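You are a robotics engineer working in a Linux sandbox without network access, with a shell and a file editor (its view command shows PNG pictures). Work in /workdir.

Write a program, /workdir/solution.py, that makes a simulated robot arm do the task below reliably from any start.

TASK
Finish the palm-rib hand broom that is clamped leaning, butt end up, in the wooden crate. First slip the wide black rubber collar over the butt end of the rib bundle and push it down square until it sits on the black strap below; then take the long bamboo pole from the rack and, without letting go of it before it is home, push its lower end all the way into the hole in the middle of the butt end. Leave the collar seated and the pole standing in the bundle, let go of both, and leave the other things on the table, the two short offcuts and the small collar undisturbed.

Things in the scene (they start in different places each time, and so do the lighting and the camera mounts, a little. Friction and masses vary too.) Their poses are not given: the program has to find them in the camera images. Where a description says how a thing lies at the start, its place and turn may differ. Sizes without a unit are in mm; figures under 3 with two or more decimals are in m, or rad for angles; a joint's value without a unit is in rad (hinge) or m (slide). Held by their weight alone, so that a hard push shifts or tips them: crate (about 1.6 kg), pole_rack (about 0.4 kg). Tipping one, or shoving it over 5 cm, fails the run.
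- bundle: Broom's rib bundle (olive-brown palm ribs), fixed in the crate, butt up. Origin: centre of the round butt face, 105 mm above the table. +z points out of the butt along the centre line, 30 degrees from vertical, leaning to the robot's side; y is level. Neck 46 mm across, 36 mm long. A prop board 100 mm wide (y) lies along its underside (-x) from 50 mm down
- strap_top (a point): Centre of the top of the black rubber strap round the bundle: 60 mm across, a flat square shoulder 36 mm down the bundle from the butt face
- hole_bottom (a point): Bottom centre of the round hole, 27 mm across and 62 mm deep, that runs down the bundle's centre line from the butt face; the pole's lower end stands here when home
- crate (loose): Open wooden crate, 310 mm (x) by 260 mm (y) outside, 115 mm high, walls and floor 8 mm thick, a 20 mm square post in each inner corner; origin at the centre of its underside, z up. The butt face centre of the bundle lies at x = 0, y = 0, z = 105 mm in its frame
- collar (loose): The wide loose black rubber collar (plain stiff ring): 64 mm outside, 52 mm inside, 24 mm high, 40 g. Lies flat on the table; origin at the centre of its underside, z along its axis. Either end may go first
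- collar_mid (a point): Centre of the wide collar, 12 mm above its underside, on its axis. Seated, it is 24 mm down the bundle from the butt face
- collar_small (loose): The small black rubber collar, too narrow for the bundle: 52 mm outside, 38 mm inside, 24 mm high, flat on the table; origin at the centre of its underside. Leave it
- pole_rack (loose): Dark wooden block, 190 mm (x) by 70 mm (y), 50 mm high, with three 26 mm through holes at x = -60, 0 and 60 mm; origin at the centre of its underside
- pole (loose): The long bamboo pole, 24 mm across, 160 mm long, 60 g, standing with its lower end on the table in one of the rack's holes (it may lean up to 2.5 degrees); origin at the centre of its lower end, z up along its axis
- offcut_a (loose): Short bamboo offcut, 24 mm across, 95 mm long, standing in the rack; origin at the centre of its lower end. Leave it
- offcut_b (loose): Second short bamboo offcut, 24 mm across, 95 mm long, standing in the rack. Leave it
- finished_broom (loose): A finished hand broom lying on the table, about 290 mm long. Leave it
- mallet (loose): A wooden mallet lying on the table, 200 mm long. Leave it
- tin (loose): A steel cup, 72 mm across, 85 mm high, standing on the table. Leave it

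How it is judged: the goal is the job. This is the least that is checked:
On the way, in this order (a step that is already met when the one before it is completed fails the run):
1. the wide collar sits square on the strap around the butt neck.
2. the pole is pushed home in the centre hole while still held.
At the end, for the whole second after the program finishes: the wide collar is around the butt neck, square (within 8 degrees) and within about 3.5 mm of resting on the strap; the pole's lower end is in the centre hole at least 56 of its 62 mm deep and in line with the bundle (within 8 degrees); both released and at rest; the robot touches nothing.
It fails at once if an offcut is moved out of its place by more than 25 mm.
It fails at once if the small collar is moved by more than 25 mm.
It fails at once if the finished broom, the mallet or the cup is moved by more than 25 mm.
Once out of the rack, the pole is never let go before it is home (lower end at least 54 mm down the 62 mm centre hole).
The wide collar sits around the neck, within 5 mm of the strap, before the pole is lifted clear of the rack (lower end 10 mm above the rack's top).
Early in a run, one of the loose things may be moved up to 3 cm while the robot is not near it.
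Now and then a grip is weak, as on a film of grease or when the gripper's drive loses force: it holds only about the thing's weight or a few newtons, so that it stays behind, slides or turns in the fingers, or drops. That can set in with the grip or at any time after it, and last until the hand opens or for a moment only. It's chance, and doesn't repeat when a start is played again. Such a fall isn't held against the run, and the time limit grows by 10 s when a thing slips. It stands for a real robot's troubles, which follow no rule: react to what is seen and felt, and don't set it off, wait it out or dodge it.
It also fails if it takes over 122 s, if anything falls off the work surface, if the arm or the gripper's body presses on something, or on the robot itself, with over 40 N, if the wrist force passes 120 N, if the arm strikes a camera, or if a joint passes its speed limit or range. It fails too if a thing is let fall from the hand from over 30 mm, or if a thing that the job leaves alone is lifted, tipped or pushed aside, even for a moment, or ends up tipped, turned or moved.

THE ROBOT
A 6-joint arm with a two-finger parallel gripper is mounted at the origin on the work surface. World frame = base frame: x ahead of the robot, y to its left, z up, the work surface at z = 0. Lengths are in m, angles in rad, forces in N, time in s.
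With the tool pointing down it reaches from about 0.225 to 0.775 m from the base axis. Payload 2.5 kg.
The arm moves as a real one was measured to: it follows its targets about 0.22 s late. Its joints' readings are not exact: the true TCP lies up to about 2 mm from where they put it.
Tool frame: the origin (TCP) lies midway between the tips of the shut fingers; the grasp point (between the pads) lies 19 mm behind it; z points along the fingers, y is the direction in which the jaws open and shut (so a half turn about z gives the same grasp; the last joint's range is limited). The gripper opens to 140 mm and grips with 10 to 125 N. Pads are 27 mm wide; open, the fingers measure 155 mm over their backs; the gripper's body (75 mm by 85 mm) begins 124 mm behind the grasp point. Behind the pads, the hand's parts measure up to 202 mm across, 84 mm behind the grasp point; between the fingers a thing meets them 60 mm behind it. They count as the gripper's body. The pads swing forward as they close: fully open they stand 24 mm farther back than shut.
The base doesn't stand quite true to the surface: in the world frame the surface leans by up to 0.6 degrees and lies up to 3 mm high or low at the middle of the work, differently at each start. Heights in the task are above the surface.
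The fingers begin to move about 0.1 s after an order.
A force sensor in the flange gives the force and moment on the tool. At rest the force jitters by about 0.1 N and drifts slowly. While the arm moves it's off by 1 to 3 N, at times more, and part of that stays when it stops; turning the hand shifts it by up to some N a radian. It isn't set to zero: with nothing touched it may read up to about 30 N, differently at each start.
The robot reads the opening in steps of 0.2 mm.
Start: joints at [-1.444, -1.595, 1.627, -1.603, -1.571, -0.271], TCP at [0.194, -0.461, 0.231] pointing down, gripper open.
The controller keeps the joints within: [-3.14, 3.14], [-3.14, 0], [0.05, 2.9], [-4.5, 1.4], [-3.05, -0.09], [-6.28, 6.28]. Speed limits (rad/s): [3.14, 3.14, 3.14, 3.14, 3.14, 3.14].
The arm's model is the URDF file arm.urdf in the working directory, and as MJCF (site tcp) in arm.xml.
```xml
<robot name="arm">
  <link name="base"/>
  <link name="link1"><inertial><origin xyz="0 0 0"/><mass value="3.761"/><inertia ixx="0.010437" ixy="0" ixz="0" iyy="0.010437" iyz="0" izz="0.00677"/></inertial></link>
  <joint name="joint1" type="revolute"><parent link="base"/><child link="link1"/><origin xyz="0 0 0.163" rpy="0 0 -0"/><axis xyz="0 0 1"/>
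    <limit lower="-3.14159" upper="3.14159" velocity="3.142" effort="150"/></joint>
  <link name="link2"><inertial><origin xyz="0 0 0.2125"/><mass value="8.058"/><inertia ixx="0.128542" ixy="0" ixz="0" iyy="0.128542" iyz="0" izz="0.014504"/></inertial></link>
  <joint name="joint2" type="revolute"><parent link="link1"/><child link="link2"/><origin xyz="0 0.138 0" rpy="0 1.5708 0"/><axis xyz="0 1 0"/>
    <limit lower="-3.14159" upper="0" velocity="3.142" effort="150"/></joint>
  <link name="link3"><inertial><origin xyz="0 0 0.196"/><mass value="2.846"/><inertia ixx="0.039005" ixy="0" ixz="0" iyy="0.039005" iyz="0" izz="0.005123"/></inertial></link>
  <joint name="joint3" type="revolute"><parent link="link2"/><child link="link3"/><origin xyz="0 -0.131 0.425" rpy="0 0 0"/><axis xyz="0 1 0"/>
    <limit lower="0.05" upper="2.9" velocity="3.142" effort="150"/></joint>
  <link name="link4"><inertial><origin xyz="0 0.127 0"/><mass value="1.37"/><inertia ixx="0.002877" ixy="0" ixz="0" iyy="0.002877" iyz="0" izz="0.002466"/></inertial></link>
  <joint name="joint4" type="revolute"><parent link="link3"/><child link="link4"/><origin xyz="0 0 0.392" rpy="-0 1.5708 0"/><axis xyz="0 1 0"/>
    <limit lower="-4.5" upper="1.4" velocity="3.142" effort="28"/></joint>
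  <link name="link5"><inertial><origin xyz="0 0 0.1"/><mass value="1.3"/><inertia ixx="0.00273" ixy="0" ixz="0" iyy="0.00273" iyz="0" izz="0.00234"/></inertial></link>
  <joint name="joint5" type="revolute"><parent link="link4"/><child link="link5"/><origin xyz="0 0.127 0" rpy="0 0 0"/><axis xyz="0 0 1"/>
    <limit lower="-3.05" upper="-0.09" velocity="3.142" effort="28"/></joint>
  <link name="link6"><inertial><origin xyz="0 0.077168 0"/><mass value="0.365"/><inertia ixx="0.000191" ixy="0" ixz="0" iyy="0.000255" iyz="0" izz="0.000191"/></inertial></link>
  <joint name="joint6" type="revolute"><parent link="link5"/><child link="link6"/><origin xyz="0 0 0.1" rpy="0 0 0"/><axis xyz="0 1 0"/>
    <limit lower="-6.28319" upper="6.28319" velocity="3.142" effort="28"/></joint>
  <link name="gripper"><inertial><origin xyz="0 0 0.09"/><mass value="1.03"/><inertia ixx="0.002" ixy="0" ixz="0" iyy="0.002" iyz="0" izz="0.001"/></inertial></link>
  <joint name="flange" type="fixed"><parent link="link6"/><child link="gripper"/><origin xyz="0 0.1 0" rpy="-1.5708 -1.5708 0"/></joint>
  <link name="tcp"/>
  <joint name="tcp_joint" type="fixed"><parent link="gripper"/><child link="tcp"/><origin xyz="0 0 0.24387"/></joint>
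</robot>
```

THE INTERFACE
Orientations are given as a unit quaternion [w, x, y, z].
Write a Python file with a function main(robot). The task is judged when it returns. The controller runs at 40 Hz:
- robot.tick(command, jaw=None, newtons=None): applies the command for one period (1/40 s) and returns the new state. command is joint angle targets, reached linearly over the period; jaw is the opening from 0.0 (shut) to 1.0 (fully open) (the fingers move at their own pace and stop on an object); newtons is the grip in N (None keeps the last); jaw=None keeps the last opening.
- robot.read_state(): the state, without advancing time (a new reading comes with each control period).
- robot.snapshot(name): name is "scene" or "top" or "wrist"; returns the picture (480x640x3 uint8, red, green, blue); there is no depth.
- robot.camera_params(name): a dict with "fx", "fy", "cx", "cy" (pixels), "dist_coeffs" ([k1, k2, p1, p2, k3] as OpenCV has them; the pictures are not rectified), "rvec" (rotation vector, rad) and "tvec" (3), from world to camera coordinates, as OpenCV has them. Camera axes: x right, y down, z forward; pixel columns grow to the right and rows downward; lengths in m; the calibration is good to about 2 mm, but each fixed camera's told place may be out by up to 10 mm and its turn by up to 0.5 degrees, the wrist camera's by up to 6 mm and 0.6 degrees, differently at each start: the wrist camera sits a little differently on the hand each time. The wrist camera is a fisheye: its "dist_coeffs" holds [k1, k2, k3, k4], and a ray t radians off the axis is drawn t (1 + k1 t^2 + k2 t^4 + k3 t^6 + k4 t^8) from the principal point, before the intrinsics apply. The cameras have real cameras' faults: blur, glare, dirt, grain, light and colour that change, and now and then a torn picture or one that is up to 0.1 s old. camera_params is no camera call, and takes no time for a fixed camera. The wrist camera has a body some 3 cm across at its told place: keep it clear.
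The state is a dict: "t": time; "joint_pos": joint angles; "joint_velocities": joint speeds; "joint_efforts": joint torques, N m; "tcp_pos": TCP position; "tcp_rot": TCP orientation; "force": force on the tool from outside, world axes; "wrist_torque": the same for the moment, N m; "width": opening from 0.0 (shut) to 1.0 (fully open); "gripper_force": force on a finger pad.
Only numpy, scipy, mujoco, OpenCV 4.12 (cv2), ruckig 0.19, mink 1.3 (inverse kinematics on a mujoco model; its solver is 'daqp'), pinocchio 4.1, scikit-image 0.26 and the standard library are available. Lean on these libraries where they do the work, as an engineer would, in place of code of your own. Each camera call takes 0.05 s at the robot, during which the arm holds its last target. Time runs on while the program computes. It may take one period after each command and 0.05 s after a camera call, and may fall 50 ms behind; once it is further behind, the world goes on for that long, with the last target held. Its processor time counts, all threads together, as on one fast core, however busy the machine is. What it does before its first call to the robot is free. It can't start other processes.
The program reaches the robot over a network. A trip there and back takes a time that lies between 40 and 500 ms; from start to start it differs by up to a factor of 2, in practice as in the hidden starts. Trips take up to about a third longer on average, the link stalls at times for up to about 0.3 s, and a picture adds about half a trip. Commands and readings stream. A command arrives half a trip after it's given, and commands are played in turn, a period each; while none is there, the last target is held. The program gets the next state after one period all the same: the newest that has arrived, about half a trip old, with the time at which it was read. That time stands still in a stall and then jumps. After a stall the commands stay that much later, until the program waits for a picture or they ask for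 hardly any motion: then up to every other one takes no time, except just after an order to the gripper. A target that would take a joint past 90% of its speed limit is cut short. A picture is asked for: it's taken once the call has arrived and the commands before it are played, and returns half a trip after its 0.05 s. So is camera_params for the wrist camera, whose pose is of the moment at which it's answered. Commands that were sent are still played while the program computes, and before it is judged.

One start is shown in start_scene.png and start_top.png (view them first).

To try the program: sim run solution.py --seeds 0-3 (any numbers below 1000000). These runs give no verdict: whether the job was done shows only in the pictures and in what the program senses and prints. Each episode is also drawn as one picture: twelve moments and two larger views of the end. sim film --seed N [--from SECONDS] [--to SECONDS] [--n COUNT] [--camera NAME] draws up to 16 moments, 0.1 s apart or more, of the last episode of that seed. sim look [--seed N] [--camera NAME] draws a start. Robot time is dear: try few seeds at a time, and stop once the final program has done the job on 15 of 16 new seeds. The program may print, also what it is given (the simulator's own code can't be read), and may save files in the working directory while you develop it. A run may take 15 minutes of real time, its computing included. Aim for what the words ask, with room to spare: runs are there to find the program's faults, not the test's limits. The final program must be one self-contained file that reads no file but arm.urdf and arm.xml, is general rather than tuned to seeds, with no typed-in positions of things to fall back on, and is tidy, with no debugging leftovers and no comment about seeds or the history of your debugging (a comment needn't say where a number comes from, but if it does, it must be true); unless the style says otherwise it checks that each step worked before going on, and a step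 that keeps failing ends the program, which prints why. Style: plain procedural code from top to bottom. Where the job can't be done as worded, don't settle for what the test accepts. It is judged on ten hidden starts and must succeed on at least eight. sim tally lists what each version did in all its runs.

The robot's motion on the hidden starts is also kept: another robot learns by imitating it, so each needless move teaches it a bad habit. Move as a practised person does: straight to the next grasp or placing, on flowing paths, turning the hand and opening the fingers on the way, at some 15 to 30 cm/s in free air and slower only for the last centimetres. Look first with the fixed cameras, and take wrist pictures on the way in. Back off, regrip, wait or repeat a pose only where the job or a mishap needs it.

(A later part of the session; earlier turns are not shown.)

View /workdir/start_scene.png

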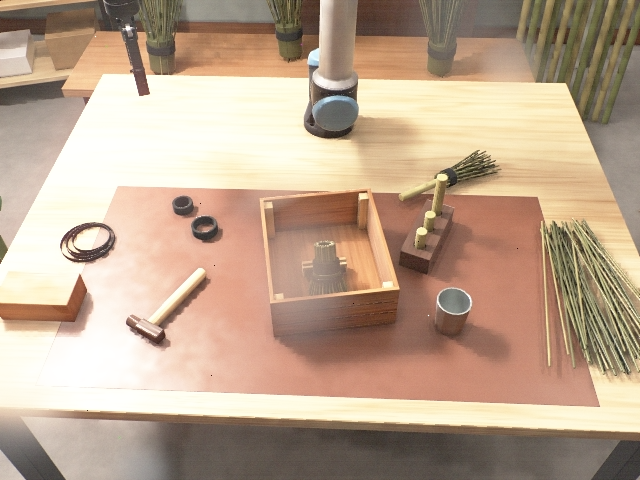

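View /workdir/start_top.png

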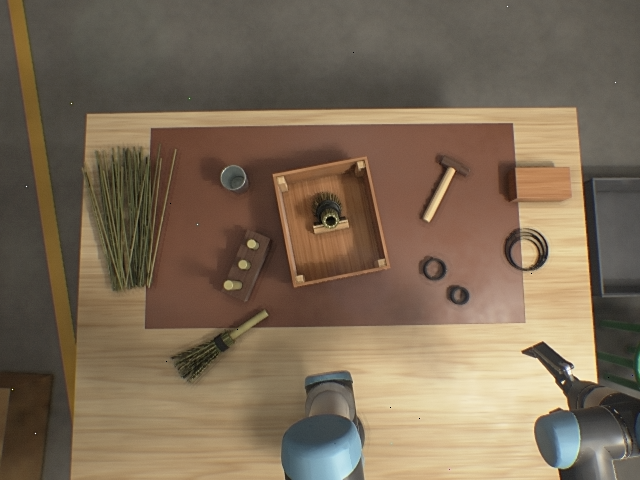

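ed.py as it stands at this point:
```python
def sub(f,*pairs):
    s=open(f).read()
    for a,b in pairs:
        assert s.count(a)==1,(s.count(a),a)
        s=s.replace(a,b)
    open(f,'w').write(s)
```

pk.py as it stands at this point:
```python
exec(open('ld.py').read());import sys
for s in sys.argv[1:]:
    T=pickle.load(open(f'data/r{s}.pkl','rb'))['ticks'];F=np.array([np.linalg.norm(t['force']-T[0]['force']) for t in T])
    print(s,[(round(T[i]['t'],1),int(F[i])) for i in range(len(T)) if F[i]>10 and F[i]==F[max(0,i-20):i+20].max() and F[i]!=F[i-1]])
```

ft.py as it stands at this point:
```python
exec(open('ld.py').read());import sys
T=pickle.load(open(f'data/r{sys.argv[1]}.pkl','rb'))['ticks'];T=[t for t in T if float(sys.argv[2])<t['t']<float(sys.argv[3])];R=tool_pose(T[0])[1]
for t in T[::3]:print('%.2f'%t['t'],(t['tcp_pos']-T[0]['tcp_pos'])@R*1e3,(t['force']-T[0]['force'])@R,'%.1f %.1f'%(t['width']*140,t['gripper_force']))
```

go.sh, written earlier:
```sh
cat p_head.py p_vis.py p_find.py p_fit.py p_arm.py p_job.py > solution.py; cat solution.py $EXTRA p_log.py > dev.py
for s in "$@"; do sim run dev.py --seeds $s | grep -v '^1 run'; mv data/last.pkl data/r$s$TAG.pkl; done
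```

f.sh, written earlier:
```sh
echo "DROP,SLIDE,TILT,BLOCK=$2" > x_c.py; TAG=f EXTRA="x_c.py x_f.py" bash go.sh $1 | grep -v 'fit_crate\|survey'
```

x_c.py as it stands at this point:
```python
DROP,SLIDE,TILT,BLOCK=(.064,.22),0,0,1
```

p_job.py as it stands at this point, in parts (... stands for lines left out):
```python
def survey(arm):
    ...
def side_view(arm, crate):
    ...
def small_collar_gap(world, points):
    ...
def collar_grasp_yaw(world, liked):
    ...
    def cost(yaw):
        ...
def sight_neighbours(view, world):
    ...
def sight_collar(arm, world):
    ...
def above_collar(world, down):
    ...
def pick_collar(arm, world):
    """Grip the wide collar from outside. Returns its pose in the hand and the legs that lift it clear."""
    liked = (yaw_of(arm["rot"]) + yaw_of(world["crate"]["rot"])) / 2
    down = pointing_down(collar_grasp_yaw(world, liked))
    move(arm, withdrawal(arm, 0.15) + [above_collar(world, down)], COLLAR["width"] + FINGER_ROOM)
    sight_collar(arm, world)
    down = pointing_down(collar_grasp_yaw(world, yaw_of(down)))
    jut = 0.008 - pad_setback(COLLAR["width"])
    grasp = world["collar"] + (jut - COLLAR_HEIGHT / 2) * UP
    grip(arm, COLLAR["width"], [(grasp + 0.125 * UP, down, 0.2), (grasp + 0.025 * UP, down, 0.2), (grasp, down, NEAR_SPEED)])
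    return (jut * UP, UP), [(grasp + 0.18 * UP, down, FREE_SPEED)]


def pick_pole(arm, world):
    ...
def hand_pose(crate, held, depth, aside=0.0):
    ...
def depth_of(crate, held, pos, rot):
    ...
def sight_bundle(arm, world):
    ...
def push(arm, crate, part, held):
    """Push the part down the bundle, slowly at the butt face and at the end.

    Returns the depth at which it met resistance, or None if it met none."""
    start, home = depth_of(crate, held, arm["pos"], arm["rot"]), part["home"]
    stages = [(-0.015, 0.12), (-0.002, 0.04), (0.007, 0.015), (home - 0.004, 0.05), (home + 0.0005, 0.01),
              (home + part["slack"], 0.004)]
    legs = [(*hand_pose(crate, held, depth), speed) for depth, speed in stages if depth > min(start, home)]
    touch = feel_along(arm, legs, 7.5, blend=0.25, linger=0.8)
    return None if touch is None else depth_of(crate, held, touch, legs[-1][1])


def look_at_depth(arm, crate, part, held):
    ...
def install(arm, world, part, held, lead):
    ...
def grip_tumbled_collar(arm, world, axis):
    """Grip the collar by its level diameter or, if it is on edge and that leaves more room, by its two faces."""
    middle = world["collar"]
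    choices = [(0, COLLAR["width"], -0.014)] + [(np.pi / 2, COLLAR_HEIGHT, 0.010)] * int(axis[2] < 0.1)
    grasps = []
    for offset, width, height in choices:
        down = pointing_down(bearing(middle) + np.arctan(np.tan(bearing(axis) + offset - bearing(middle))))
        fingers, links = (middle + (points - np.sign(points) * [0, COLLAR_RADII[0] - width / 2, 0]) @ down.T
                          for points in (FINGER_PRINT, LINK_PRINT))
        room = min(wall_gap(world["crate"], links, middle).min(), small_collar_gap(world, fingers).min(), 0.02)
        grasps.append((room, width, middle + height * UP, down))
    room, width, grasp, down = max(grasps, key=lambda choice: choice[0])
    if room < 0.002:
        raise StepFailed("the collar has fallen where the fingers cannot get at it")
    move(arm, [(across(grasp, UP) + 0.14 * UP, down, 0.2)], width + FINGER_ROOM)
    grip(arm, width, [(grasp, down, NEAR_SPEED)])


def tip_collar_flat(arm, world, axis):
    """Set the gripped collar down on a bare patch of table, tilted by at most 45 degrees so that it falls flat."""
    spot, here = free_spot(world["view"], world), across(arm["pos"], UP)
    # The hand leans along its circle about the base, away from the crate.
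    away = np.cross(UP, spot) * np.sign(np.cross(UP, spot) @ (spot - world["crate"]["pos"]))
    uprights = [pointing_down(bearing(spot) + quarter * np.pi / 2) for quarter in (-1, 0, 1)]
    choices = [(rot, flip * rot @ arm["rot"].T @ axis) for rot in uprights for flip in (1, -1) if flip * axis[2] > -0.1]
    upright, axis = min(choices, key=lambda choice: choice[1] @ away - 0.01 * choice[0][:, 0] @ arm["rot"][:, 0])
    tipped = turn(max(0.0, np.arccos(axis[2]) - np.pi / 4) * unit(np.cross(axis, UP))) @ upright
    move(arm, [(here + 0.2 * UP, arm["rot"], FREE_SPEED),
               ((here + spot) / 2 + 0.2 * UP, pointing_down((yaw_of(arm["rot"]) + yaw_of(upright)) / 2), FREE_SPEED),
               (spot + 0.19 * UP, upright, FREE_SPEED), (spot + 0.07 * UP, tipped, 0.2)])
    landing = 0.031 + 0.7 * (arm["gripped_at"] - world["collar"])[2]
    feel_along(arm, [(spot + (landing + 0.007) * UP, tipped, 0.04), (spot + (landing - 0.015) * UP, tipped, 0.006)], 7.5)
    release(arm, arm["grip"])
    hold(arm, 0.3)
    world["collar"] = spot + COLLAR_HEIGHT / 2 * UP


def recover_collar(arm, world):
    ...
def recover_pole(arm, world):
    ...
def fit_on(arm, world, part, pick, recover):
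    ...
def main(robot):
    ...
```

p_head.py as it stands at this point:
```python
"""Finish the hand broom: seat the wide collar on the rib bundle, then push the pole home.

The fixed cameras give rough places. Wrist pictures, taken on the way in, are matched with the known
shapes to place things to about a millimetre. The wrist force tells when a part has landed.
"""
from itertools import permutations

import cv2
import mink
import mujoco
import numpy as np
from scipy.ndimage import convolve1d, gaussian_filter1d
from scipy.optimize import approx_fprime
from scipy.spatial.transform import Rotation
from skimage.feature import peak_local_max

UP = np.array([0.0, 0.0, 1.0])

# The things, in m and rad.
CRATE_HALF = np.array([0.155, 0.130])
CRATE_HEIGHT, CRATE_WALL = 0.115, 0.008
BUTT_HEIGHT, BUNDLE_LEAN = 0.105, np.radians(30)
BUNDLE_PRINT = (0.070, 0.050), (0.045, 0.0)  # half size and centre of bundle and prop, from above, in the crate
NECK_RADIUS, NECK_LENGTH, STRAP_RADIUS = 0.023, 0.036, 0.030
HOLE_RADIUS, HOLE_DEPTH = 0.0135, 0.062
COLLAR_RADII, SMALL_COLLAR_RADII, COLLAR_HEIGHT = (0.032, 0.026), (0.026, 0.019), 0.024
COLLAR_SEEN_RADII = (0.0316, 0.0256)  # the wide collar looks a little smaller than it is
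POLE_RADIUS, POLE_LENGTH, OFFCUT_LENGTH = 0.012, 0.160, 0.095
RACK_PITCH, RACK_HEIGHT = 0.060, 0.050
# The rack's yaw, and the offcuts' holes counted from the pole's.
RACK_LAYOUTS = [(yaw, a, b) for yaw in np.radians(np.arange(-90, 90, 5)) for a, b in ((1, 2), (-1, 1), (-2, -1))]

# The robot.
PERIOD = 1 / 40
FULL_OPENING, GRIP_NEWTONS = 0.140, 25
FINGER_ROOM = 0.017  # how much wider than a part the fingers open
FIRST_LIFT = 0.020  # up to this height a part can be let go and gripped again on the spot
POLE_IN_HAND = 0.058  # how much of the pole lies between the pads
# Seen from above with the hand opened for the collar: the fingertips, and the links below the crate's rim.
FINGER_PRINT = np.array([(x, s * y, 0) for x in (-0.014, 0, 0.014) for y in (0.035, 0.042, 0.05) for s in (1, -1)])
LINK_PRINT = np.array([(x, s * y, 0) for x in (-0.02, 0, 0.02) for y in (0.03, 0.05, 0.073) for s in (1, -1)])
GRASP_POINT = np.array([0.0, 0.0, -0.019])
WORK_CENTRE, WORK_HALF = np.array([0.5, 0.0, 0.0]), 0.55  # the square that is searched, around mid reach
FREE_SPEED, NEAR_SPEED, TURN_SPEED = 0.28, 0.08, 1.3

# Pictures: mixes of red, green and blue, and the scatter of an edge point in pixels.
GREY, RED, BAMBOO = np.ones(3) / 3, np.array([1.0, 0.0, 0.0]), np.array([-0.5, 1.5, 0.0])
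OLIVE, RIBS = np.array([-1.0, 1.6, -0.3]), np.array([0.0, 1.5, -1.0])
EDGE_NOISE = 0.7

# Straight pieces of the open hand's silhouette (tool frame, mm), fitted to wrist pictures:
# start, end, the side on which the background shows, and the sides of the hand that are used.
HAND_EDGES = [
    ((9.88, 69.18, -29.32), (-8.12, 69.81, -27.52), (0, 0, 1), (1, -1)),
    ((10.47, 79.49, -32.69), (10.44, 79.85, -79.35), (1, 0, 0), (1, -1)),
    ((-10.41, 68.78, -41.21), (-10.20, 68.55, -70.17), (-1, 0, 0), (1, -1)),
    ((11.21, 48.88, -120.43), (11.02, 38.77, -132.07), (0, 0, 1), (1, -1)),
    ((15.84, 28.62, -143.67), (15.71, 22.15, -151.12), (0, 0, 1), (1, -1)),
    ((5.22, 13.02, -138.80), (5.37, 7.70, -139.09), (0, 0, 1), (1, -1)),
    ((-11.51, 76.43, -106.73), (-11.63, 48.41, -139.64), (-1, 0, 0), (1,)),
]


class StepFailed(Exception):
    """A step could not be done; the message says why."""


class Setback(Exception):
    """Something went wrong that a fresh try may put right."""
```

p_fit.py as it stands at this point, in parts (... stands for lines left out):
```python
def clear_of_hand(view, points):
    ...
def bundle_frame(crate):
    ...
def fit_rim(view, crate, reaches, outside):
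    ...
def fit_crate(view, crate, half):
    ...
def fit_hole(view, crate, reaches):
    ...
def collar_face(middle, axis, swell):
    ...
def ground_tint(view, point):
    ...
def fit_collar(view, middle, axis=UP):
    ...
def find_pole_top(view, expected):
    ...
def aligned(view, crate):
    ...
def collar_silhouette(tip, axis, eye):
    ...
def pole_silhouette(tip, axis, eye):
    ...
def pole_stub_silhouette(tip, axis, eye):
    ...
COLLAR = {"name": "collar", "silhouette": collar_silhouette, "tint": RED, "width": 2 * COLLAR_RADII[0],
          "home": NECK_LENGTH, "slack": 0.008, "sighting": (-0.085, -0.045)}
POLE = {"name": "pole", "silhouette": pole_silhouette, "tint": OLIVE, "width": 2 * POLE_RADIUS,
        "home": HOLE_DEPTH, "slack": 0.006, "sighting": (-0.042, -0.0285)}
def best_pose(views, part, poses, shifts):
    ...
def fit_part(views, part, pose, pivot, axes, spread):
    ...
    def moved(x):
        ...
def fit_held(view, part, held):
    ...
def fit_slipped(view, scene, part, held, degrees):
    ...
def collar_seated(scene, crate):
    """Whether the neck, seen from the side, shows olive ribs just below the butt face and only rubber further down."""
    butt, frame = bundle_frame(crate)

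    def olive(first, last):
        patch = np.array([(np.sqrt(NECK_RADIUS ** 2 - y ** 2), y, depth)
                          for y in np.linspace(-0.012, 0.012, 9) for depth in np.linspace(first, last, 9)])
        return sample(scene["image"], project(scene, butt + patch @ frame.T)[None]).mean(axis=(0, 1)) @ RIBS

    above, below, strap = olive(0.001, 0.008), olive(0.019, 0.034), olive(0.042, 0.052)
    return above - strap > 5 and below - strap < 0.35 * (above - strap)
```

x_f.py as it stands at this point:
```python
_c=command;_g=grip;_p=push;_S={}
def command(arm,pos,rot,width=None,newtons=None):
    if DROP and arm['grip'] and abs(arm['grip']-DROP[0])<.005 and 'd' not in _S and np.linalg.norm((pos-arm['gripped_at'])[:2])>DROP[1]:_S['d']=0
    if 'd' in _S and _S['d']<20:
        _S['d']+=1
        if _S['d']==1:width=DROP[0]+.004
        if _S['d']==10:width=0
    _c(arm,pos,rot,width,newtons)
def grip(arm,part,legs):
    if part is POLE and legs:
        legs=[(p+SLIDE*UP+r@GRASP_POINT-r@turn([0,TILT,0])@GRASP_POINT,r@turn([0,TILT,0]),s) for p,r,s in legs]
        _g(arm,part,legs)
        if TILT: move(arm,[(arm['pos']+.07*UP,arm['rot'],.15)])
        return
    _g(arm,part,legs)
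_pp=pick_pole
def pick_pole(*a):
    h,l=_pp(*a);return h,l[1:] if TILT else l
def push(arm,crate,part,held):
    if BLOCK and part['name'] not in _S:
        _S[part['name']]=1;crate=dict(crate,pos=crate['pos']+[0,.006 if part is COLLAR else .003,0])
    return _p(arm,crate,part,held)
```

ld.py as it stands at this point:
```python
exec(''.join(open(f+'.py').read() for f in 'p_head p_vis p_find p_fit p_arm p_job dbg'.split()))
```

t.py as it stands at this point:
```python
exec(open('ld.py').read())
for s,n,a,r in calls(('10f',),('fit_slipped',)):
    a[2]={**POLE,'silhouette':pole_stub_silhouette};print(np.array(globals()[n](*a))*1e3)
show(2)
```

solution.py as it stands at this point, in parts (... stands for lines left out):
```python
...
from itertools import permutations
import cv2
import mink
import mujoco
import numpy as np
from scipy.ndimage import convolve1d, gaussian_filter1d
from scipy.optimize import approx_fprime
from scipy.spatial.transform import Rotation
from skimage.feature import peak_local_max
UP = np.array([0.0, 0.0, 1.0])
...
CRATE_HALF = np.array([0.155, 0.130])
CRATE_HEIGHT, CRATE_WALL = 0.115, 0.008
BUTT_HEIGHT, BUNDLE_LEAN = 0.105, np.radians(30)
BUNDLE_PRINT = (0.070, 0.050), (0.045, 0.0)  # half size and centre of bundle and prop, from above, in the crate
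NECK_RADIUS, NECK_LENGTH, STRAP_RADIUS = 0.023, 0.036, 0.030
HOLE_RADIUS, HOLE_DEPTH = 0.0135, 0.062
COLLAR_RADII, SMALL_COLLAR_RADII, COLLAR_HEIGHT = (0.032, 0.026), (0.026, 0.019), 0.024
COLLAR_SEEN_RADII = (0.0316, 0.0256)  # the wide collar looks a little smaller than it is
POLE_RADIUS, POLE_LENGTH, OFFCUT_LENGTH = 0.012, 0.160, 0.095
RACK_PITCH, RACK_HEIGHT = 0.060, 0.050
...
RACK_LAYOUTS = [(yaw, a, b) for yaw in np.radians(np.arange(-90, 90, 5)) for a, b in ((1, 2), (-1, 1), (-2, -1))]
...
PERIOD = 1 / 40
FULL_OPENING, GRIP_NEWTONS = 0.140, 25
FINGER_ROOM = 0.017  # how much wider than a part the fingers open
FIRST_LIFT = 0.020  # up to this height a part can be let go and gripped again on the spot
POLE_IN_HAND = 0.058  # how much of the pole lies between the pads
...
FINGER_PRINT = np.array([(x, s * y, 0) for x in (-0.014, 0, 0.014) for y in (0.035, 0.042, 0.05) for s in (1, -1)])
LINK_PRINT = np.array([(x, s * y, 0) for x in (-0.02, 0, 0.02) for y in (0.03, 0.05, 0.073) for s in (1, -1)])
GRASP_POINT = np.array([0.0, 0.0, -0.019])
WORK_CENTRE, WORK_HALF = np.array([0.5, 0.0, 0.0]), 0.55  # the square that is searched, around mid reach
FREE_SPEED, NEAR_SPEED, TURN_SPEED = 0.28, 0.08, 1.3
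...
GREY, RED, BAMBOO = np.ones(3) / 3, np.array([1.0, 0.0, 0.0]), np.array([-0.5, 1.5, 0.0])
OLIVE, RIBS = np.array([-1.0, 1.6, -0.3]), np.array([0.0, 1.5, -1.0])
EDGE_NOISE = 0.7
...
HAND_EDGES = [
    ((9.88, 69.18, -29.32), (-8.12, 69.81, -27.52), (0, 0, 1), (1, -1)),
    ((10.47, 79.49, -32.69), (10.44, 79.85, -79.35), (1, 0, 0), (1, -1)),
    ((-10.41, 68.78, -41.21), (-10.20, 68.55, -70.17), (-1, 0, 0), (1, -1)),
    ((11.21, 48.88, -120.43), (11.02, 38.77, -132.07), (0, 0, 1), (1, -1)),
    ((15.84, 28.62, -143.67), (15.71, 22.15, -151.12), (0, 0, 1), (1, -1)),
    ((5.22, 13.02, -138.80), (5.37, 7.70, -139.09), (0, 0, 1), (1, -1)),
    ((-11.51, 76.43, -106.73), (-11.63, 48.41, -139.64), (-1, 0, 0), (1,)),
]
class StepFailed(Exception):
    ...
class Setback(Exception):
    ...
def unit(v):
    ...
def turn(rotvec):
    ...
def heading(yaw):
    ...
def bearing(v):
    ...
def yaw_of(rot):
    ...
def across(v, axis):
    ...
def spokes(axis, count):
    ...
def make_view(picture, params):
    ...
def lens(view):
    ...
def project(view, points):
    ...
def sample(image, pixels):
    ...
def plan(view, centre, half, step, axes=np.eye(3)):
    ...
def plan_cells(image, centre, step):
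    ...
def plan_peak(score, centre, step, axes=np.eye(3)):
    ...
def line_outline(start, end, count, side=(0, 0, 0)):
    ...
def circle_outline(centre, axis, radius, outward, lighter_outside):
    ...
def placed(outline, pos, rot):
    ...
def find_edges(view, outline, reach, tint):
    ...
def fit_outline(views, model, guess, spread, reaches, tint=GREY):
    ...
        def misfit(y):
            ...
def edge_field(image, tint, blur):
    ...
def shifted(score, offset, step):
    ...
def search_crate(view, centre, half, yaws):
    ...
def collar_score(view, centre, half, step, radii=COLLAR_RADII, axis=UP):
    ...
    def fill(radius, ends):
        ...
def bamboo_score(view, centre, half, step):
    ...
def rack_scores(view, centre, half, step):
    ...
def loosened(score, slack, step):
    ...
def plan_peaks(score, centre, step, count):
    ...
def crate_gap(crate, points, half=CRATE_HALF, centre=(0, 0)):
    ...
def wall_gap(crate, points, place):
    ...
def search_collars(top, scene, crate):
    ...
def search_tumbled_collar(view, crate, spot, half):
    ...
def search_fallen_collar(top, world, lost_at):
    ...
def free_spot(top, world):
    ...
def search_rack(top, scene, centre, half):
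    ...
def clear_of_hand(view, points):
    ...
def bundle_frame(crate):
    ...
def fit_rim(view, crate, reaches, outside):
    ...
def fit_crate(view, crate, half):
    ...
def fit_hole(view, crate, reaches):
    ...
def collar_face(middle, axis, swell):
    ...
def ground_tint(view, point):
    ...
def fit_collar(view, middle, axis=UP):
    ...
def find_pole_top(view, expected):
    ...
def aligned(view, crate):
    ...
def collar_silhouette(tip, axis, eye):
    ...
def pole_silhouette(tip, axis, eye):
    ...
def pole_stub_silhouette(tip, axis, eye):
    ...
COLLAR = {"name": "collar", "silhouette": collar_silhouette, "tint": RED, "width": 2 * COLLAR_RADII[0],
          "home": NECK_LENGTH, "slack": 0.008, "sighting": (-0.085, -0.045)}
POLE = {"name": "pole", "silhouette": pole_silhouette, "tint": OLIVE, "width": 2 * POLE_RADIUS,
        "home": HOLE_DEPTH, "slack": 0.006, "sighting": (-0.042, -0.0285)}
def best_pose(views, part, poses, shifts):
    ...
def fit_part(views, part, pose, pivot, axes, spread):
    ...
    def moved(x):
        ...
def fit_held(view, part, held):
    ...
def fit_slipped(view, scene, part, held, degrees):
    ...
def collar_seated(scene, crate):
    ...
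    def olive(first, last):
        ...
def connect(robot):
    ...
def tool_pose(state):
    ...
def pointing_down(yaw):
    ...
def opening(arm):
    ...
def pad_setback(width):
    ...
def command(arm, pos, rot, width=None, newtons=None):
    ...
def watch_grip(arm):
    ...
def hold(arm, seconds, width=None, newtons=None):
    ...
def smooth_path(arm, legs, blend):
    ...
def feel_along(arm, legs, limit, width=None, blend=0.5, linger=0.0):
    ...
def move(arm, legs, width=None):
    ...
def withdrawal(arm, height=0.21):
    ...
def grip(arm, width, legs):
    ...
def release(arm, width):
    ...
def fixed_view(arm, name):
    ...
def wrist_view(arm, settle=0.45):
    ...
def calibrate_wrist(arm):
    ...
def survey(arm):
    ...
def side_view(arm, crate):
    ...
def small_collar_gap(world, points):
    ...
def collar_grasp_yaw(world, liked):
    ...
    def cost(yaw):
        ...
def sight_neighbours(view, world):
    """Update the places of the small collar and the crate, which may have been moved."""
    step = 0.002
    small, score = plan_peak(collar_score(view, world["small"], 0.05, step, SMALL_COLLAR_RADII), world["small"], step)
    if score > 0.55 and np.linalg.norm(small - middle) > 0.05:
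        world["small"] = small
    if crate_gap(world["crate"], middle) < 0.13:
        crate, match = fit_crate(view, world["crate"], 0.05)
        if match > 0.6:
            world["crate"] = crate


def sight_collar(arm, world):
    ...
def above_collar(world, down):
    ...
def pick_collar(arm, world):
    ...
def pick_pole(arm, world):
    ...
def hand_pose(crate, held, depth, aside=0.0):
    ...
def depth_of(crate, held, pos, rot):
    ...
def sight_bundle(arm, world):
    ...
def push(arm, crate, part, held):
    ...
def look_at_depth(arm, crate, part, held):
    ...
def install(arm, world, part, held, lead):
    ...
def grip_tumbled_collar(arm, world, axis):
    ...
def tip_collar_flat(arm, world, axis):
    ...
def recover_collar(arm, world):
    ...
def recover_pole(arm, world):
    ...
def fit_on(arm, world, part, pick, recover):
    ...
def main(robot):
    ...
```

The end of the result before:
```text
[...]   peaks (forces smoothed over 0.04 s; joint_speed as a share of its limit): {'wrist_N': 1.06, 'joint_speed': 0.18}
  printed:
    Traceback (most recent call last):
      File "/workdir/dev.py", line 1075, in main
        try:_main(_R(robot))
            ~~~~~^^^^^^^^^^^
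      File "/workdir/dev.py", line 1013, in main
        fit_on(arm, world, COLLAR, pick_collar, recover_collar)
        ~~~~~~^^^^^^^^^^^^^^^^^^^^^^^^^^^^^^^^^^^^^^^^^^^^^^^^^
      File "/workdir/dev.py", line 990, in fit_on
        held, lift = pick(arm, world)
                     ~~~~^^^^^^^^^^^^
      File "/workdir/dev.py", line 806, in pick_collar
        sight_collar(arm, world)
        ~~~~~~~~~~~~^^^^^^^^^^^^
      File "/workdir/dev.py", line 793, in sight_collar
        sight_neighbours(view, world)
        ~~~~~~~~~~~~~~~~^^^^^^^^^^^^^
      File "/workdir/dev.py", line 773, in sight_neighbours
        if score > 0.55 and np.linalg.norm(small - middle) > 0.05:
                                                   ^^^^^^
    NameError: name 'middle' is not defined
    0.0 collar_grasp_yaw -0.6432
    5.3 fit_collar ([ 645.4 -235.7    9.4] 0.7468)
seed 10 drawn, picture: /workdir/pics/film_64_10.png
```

```bash
cd /workdir; python - <<'E'
from ed import sub
sub('p_job.py',('have been moved."""\n    step = 0.002','have been moved."""\n    middle, step = world["collar"], 0.002'))
E
cat > lint.py <<'E'
import dis,builtins,types,re
src=open('solution.py').read();g={};c=compile(src,'s','exec');exec(c,g)
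def walk(c):
    for i in dis.get_instructions(c):
        if i.opname=='LOAD_GLOBAL' and i.argval not in g and not hasattr(builtins,i.argval):print('undefined',c.co_name,i.argval)
    for k in c.co_consts:
        if isinstance(k,types.CodeType):walk(k)
walk(c);print('unused',[n for n in g if len(re.findall(r'\b'+n+r'\b',src))==1],'long',[i+1 for i,l in enumerate(src.split('\n')) if len(l)>120])
E
bash go.sh; python lint.py; bash f.sh 8 "(.064,.05),.025,0,0" | grep -v search_tumbled; bash f.sh 10 "(.064,.22),0,0,1"
```

```text
unused ['STRAP_RADIUS', 'main'] long [613, 810, 932]
seed 8: ran (55.25 s, 1.03 s of it while the program computed)
  peaks (forces smoothed over 0.04 s; joint_speed as a share of its limit): {'wrist_N': 35.83, 'joint_speed': 0.5}
  printed:
    0.0 collar_grasp_yaw -0.5505
    4.4 fit_collar ([ 430.  -396.3   10.5] 0.7445)
    4.4 collar_grasp_yaw -0.5702
    Setback with the collar: the grip went slack.
    Setback with the collar: it slipped out of the fingers.
    10.9 collar_seated False
    14.0 search_fallen_collar ([ 473.8 -364.    32. ] [984.8 173.6   0. ] 0.7021)
    21.4 free_spot [ 585. -205.    0.]
    28.1 collar_grasp_yaw 0.6752
    30.9 fit_collar ([ 572.9 -232.4   11.5] 0.8219)
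    30.9 collar_grasp_yaw 1.2553
    36.6 sight_bundle [557.5  60.3  -0.4][-0.2  0.1  7. ]
    36.6 fit_held ([1.  0.  4.2] [-11.6  -0.6 999.9])
    40.1 push 0.0365
    43.3 find_pole_top [476.1 331.3 159.6]
    49.0 sight_bundle [559.5  59.8  -0.5][-0.2  0.1  7.1]
    49.0 fit_held ([ -0.9   0.5 102.1] [  -7.5    0.6 1000. ])
    52.6 push 0.0624
    The collar is seated and the pole is home.
seed 8 drawn, picture: /workdir/pics/film_65_8.png
seed 10: ran (19.89 s, 1.27 s of it while the program computed)
  peaks (forces smoothed over 0.04 s; joint_speed as a share of its limit): {'wrist_N': 10.46, 'joint_speed': 0.32}
  printed:
    0.0 collar_grasp_yaw -0.6432
    5.3 fit_collar ([ 645.4 -235.8    9.4] 0.7478)
    5.3 collar_grasp_yaw -0.6469
    Setback with the collar: it slipped out of the fingers.
    10.2 collar_seated False
    13.8 search_tumbled_collar ([ 620.4 -260.8   32. ] [1000.    0.    0.] 0.3037)
    13.8 search_tumbled_collar ([515.  -25.1  40. ] [-173.6  984.8    0. ] 0.9005)
    13.8 search_tumbled_collar ([628.5  72.4  40. ] [-642.8  766.     0. ] 0.5994)
    13.8 search_tumbled_collar ([748.   79.9  40. ] [-342.   939.7    0. ] 0.6443)
    13.8 search_fallen_collar ([515.  -25.1  40. ] [-173.6  984.8    0. ] 0.9005)
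    18.2 search_tumbled_collar ([500.  -20.1  40. ] [-173.6  984.8    0. ] 0.9234)
    Stopped: the collar has fallen where the fingers cannot get at it.
seed 10 drawn, picture: /workdir/pics/film_66_10.png
```

```bash
cd /workdir; sim film --seed 10 --from 10 --to 19.5 --n 6 --camera top; python pk.py 8f; python ft.py 8f 6.4 10 | awk 'NR%2'
```

View /workdir/pics/film_66_10.png

```text
picture: /workdir/pics/part_3_10.png
8f [(19.5, 10), (20.2, 10), (20.8, 10), (21.7, 12), (23.8, 17), (25.0, 13), (26.5, 13), (28.0, 36), (29.0, 14), (30.1, 14), (32.3, 16), (33.3, 22), (34.5, 16), (40.5, 19), (42.7, 11), (44.6, 10), (46.8, 11), (52.9, 17)]
6.41 [0. 0. 0.] [0. 0. 0.] 81.1 0.0
6.56 [0.04 0.01 1.76] [ 0.16 -0.12  0.52] 81.1 0.0
6.71 [0.18 0.1  1.89] [-3.22 -0.75 -7.67] 62.1 24.3
6.86 [0.21 0.1  2.  ] [-0.85  0.3  -2.11] 61.0 29.0
7.01 [0.1  0.06 2.36] [ 0.07  0.02 -0.09] 62.3 2.0
7.16 [0.09 0.06 2.39] [ 0.05 -0.03  0.66] 62.3 1.9
7.29 [-0.02  0.02  1.71] [-0.08 -0.03  1.63] 62.3 1.6
7.46 [ 0.1   0.03 -2.48] [-0.15  0.04 -0.16] 80.5 0.0
7.58 [ 0.1   0.03 -3.97] [ 0.02 -0.25 -0.04] 81.1 0.0
7.76 [ 0.09  0.04 -4.61] [-0.59 -0.49 -0.1 ] 81.1 0.0
7.90 [ 0.07  0.01 -4.72] [-0.38 -0.16  0.55] 81.1 0.0
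8.06 [ 0.07  0.02 -4.77] [-0.42 -0.38  0.32] 81.1 0.0
8.20 [ 0.07  0.01 -4.58] [-0.09 -0.02 -0.31] 81.1 0.0
8.35 [ 0.1   0.02 -3.09] [-0.17 -0.44  0.47] 81.1 0.0
8.50 [ 0.06  0.02 -0.26] [-0.66 -0.22  0.51] 81.1 0.0
8.67 [0.04 0.   1.68] [-0.22 -0.03  0.35] 81.1 0.0
8.78 [0.06 0.02 2.15] [-0.15 -0.14  0.12] 78.6 0.0
8.94 [0.22 0.05 2.09] [-1.97 -0.89 -4.63] 61.2 25.6
9.09 [0.23 0.04 2.09] [-1.74 -0.92 -5.26] 61.2 25.6
9.27 [0.22 0.06 2.09] [-2.04 -1.04 -5.16] 61.2 25.6
9.39 [0.22 0.05 2.08] [-1.31 -0.84 -4.05] 61.2 25.6
9.55 [-0.06 -0.04  0.68] [-1.13 -0.71  1.9 ] 61.4 19.7
9.72 [ -0.17  -0.07 -11.91] [-0.59  0.24  1.37] 60.6 31.8
9.85 [  0.33   0.14 -36.24] [-0.11 -0.19  1.89] 60.6 31.8
```

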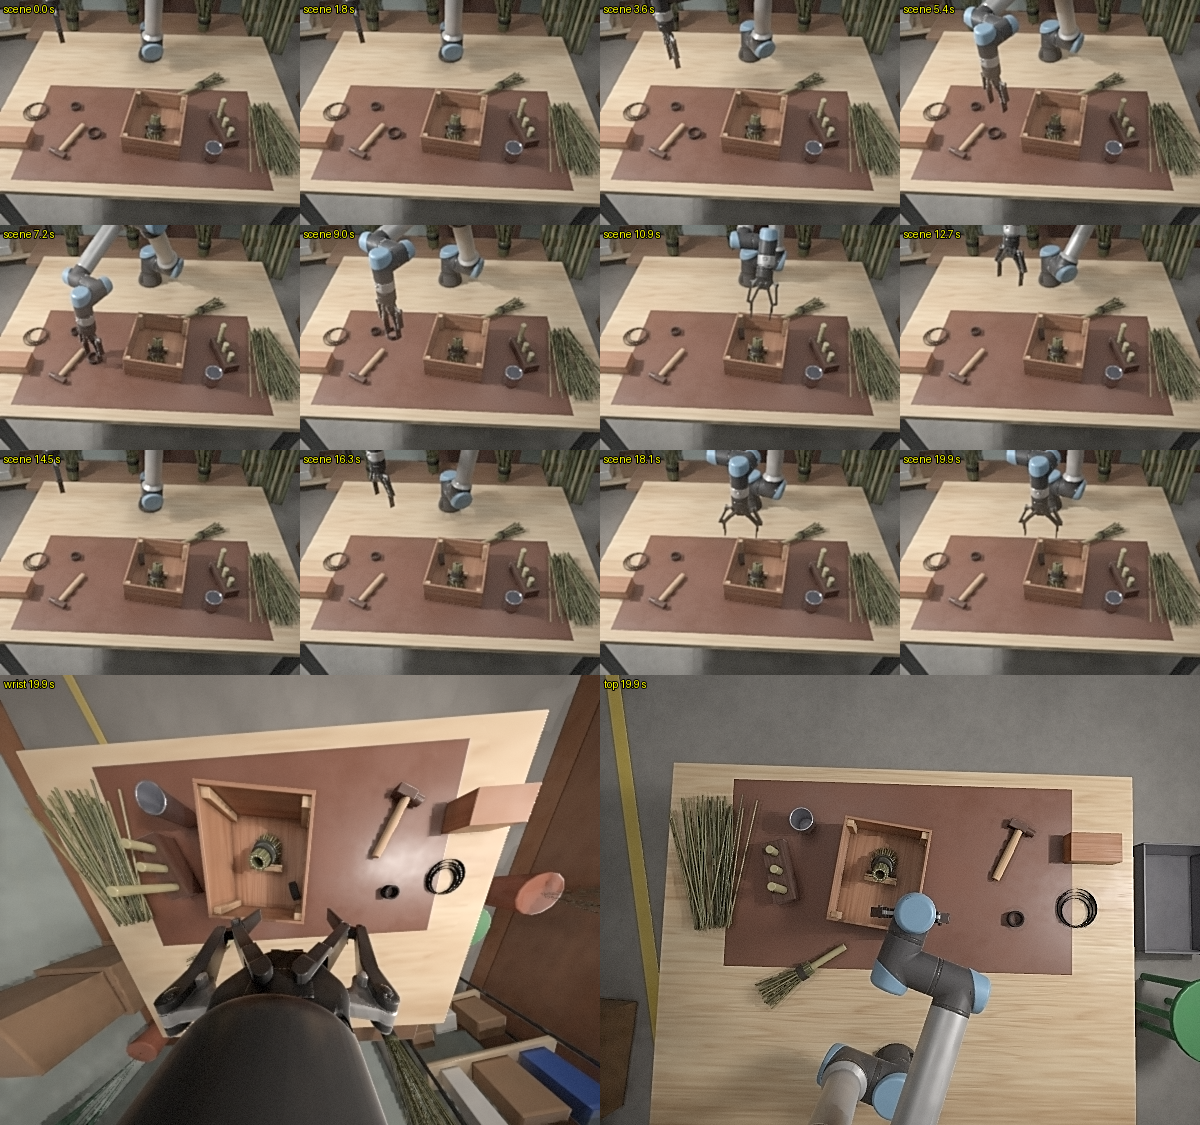

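```bash
cd /workdir; python - <<'E'
from ed import sub
sub('p_job.py',('''    choices = [(0, COLLAR["width"], -0.014)] + [(np.pi / 2, COLLAR_HEIGHT, 0.010)] * int(axis[2] < 0.1)
''','''    choices = [(0, COLLAR["width"], (0, off_centre, 0.014)) for off_centre in (0, -0.005, 0.005)]
    if axis[2] < 0.1:
        choices.append((np.pi / 2, COLLAR_HEIGHT, (0, 0, -0.010)))
'''),('for offset, width, height in','for twist, width, offset in'),('+ offset - bearing(middle))))\n','+ twist - bearing(middle))))\n        grasp = middle + down @ offset\n'),
('(middle + (points - np.sign','(grasp + (points - np.sign'),('middle + height * UP','grasp'),('room < 0.002','room < 0.001'),
('''    feel_along(arm, [(spot + (landing + 0.007) * UP, tipped, 0.04), (spot + (landing - 0.015) * UP, tipped, 0.006)], 7.5)''','''    feel_along(arm, [(landing + 0.007 * UP, tipped, 0.04), (landing - 0.015 * UP, tipped, 0.006)], TOUCH_NEWTONS)'''),
('landing = 0.031 + 0.7 * (arm["gripped_at"] - world["collar"])[2]','landing = spot + (0.031 + 0.7 * (arm["gripped_at"] - world["collar"])[2]) * UP'),('legs, 7.5,','legs, TOUCH_NEWTONS,'),
('''    grip(arm, COLLAR["width"], [(grasp + 0.125''','''    grip(arm, COLLAR["width"],\n         [(grasp + 0.125'''))
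sub('p_head.py',(', STRAP_RADIUS = 0.023, 0.036, 0.030',' = 0.023, 0.036'),('FULL_OPENING, GRIP_NEWTONS = 0.140, 25','FULL_OPENING, GRIP_NEWTONS, TOUCH_NEWTONS = 0.140, 25, 7.5'))
sub('p_fit.py',("Whether the neck, seen from the side, shows olive ribs just below the butt face and only rubber further down.","Whether the neck, seen from the side, shows ribs just below the butt face and only rubber further down."))
sub('x_f.py',('if part is POLE and legs:','if part==.024 and legs and legs[-1][0][2]>.08:'),("np.linalg.norm((pos-arm['gripped_at'])[:2])>DROP[1]","(np.linalg.norm((pos-arm['gripped_at'])[:2])>DROP[1] if DROP[1] else pos[2]>arm['gripped_at'][2]+.022)"),("if _S['d']==10","if _S['d']==(10 if DROP[1] else 19)"))
E
bash go.sh; python lint.py; F='grep -v search_tumbled\|yaw\|fit_collar'; bash f.sh 10 "(.064,.22),0,0,1" | $F;  bash f.sh 12 "(.024,0),.025,0,0" | $F; bash f.sh 13 "0,.009,0,0" | $F
```

```text
unused ['main'] long [613]
seed 10: ran (19.89 s, 1.27 s of it while the program computed)
  peaks (forces smoothed over 0.04 s; joint_speed as a share of its limit): {'wrist_N': 10.43, 'joint_speed': 0.32}
  printed:
    Setback with the collar: it slipped out of the fingers.
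    10.2 collar_seated False
    13.8 search_fallen_collar ([515.  -25.1  40. ] [-173.6  984.8    0. ] 0.8945)
    Stopped: the collar has fallen where the fingers cannot get at it.
seed 10 drawn, picture: /workdir/pics/film_67_10.png
seed 12: ran (38.42 s, 0.99 s of it while the program computed)
  peaks (forces smoothed over 0.04 s; joint_speed as a share of its limit): {'wrist_N': 32.05, 'joint_speed': 0.32}
  printed:
    11.8 sight_bundle [513.1 121.9   1.4][-0.3 -0.1 -6.7]
    11.8 fit_held ([0.1 0.  2.7] [-16.3  -0.7 999.9])
    16.0 push 0.0396
    19.3 find_pole_top [433.6 366.5 161.4]
    Setback with the pole: it slipped out of the fingers.
    25.4 find_pole_top [433.5 365.7 161.4]
    31.0 sight_bundle [514.9 121.6   1.1][-0.2 -0.1 -6.6]
    31.0 fit_held None
    31.0 fit_slipped ([  0.6   0.5 127. ] [  -6.5    1.1 1000. ])
    35.6 push 0.0601
    The collar is seated and the pole is home.
seed 12 drawn, picture: /workdir/pics/film_68_12.png
seed 13: ran (44.1 s, 1.43 s of it while the program computed)
  peaks (forces smoothed over 0.04 s; joint_speed as a share of its limit): {'wrist_N': 38.29, 'joint_speed': 0.24}
  printed:
    10.4 sight_bundle [642.6 108.9   0.9][-0.3  0.  -5. ]
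    10.4 fit_held ([-1.5  0.4  3.9] [-17.8   0.2 999.8])
    14.4 push 0.0388
    17.9 find_pole_top [418.7 417.2 160.9]
    23.6 sight_bundle [644.2 108.5   0.3][-0.2  0.  -5. ]
    23.6 fit_held ([  0.7   0.9 101.9] [   2.3    1.4 1000. ])
    26.7 push 0.0542
    27.6 fit_slipped ([  5.8   1.1 102.5] [   8.1    1.7 1000. ])
    27.6 look_at_depth (([  5.8   1.1 102.5] [   8.1    1.7 1000. ]) 0.0545)
    29.1 push 0.0564
    30.0 fit_slipped ([  8.4   1.3 104.1] [ 29.3   2.2 999.6])
    30.0 look_at_depth (([  8.4   1.3 104.1] [ 29.3   2.2 999.6]) 0.0580)
    31.5 push 0.0587
    32.4 fit_slipped ([ 10.6   1.  104. ] [ 44.5   0.1 999. ])
    32.4 look_at_depth (([ 10.6   1.  104. ] [ 44.5   0.1 999. ]) 0.0585)
    35.7 sight_bundle [650.4 108.2   0.5][-0.1  0.  -4.9]
    35.7 fit_held ([ 12.    1.  103.9] [ 53.5  -0.8 998.6])
    38.8 push 0.0568
    39.9 fit_slipped ([ 13.9   0.8 104.8] [ 69.   -0.6 997.6])
    39.9 look_at_depth (([ 13.9   0.8 104.8] [ 69.   -0.6 997.6]) 0.0574)
    41.5 push 0.0603
    The collar is seated and the pole is home.
seed 13 drawn, picture: /workdir/pics/film_69_13.png
```

```bash
cd /workdir; cat > t.py <<'E'
src=open('ld.py').read().replace(".read() for",".read().replace('    (tip, axis), _ = max(fits','    print([(str(((f[0][0]-pos)@rot*1e3)[::2].round()),round(f[1],2)) for f in fits]);k=np.argmax([f[1] for f in fits]);K.extend(SHOW[-16:][2*k:2*k+2])\\n    (tip, axis), _ = max(fits') for")
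exec(src);K=[]
for s,n,a,r in calls(('13f','12f','9f'),('fit_slipped',)):
    if a[4]==6:a[2]={**POLE,'silhouette':pole_stub_silhouette}
    print(np.array(globals()[n](*a)).ravel()*1e3)
show(6,K)
E
python t.py
```

View /workdir/looks/z.png

```text
[('[  6. 103.]', 0.82), ('[-1. 66.]', 0.6), ('[ 0. 90.]', 0.79), ('[ 10. 102.]', 0.82), ('[  3. 103.]', 0.8), ('[ -1. 124.]', 0.66), ('[  4. 135.]', 0.57), ('[  3. 155.]', 0.7)]
[  5.82   1.14 102.54   8.05   1.72 999.97]
[('[  8. 104.]', 0.82), ('[-4. 68.]', 0.65), ('[ 3. 88.]', 0.83), ('[ -0. 102.]', 0.71), ('[  7. 104.]', 0.83), ('[ -0. 123.]', 0.61), ('[  8. 138.]', 0.52), ('[  5. 155.]', 0.63)]
[  8.39   1.26 104.08  29.34   2.18 999.57]
[('[ 11. 104.]', 0.86), ('[-2. 70.]', 0.63), ('[ 5. 94.]', 0.81), ('[  0. 105.]', 0.81), ('[ -2. 105.]', 0.78), ('[ 18. 124.]', 0.54), ('[  9. 137.]', 0.52), ('[  3. 154.]', 0.6)]
[ 10.62   1.02 104.05  44.45   0.08 999.01]
[('[  5. 100.]', 0.52), ('[ 9. 73.]', 0.49), ('[-3. 85.]', 0.48), ('[-3. 95.]', 0.55), ('[  4. 106.]', 0.51), ('[  1. 127.]', 0.68), ('[ -8. 130.]', 0.43), ('[ -1. 159.]', 0.6)]
[  0.64   0.53 127.    -6.52   1.14 999.98]
[('[-2. 97.]', 0.44), ('[-20.  62.]', 0.54), ('[-26.  83.]', 0.63), ('[-32. 103.]', 0.65), ('[-32. 103.]', 0.66), ('[-35. 115.]', 0.51), ('[-41. 134.]', 0.53), ('[-40. 157.]', 0.46)]
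[ -32.27    1.31  103.3  -252.06    5.55  967.7 ]
```

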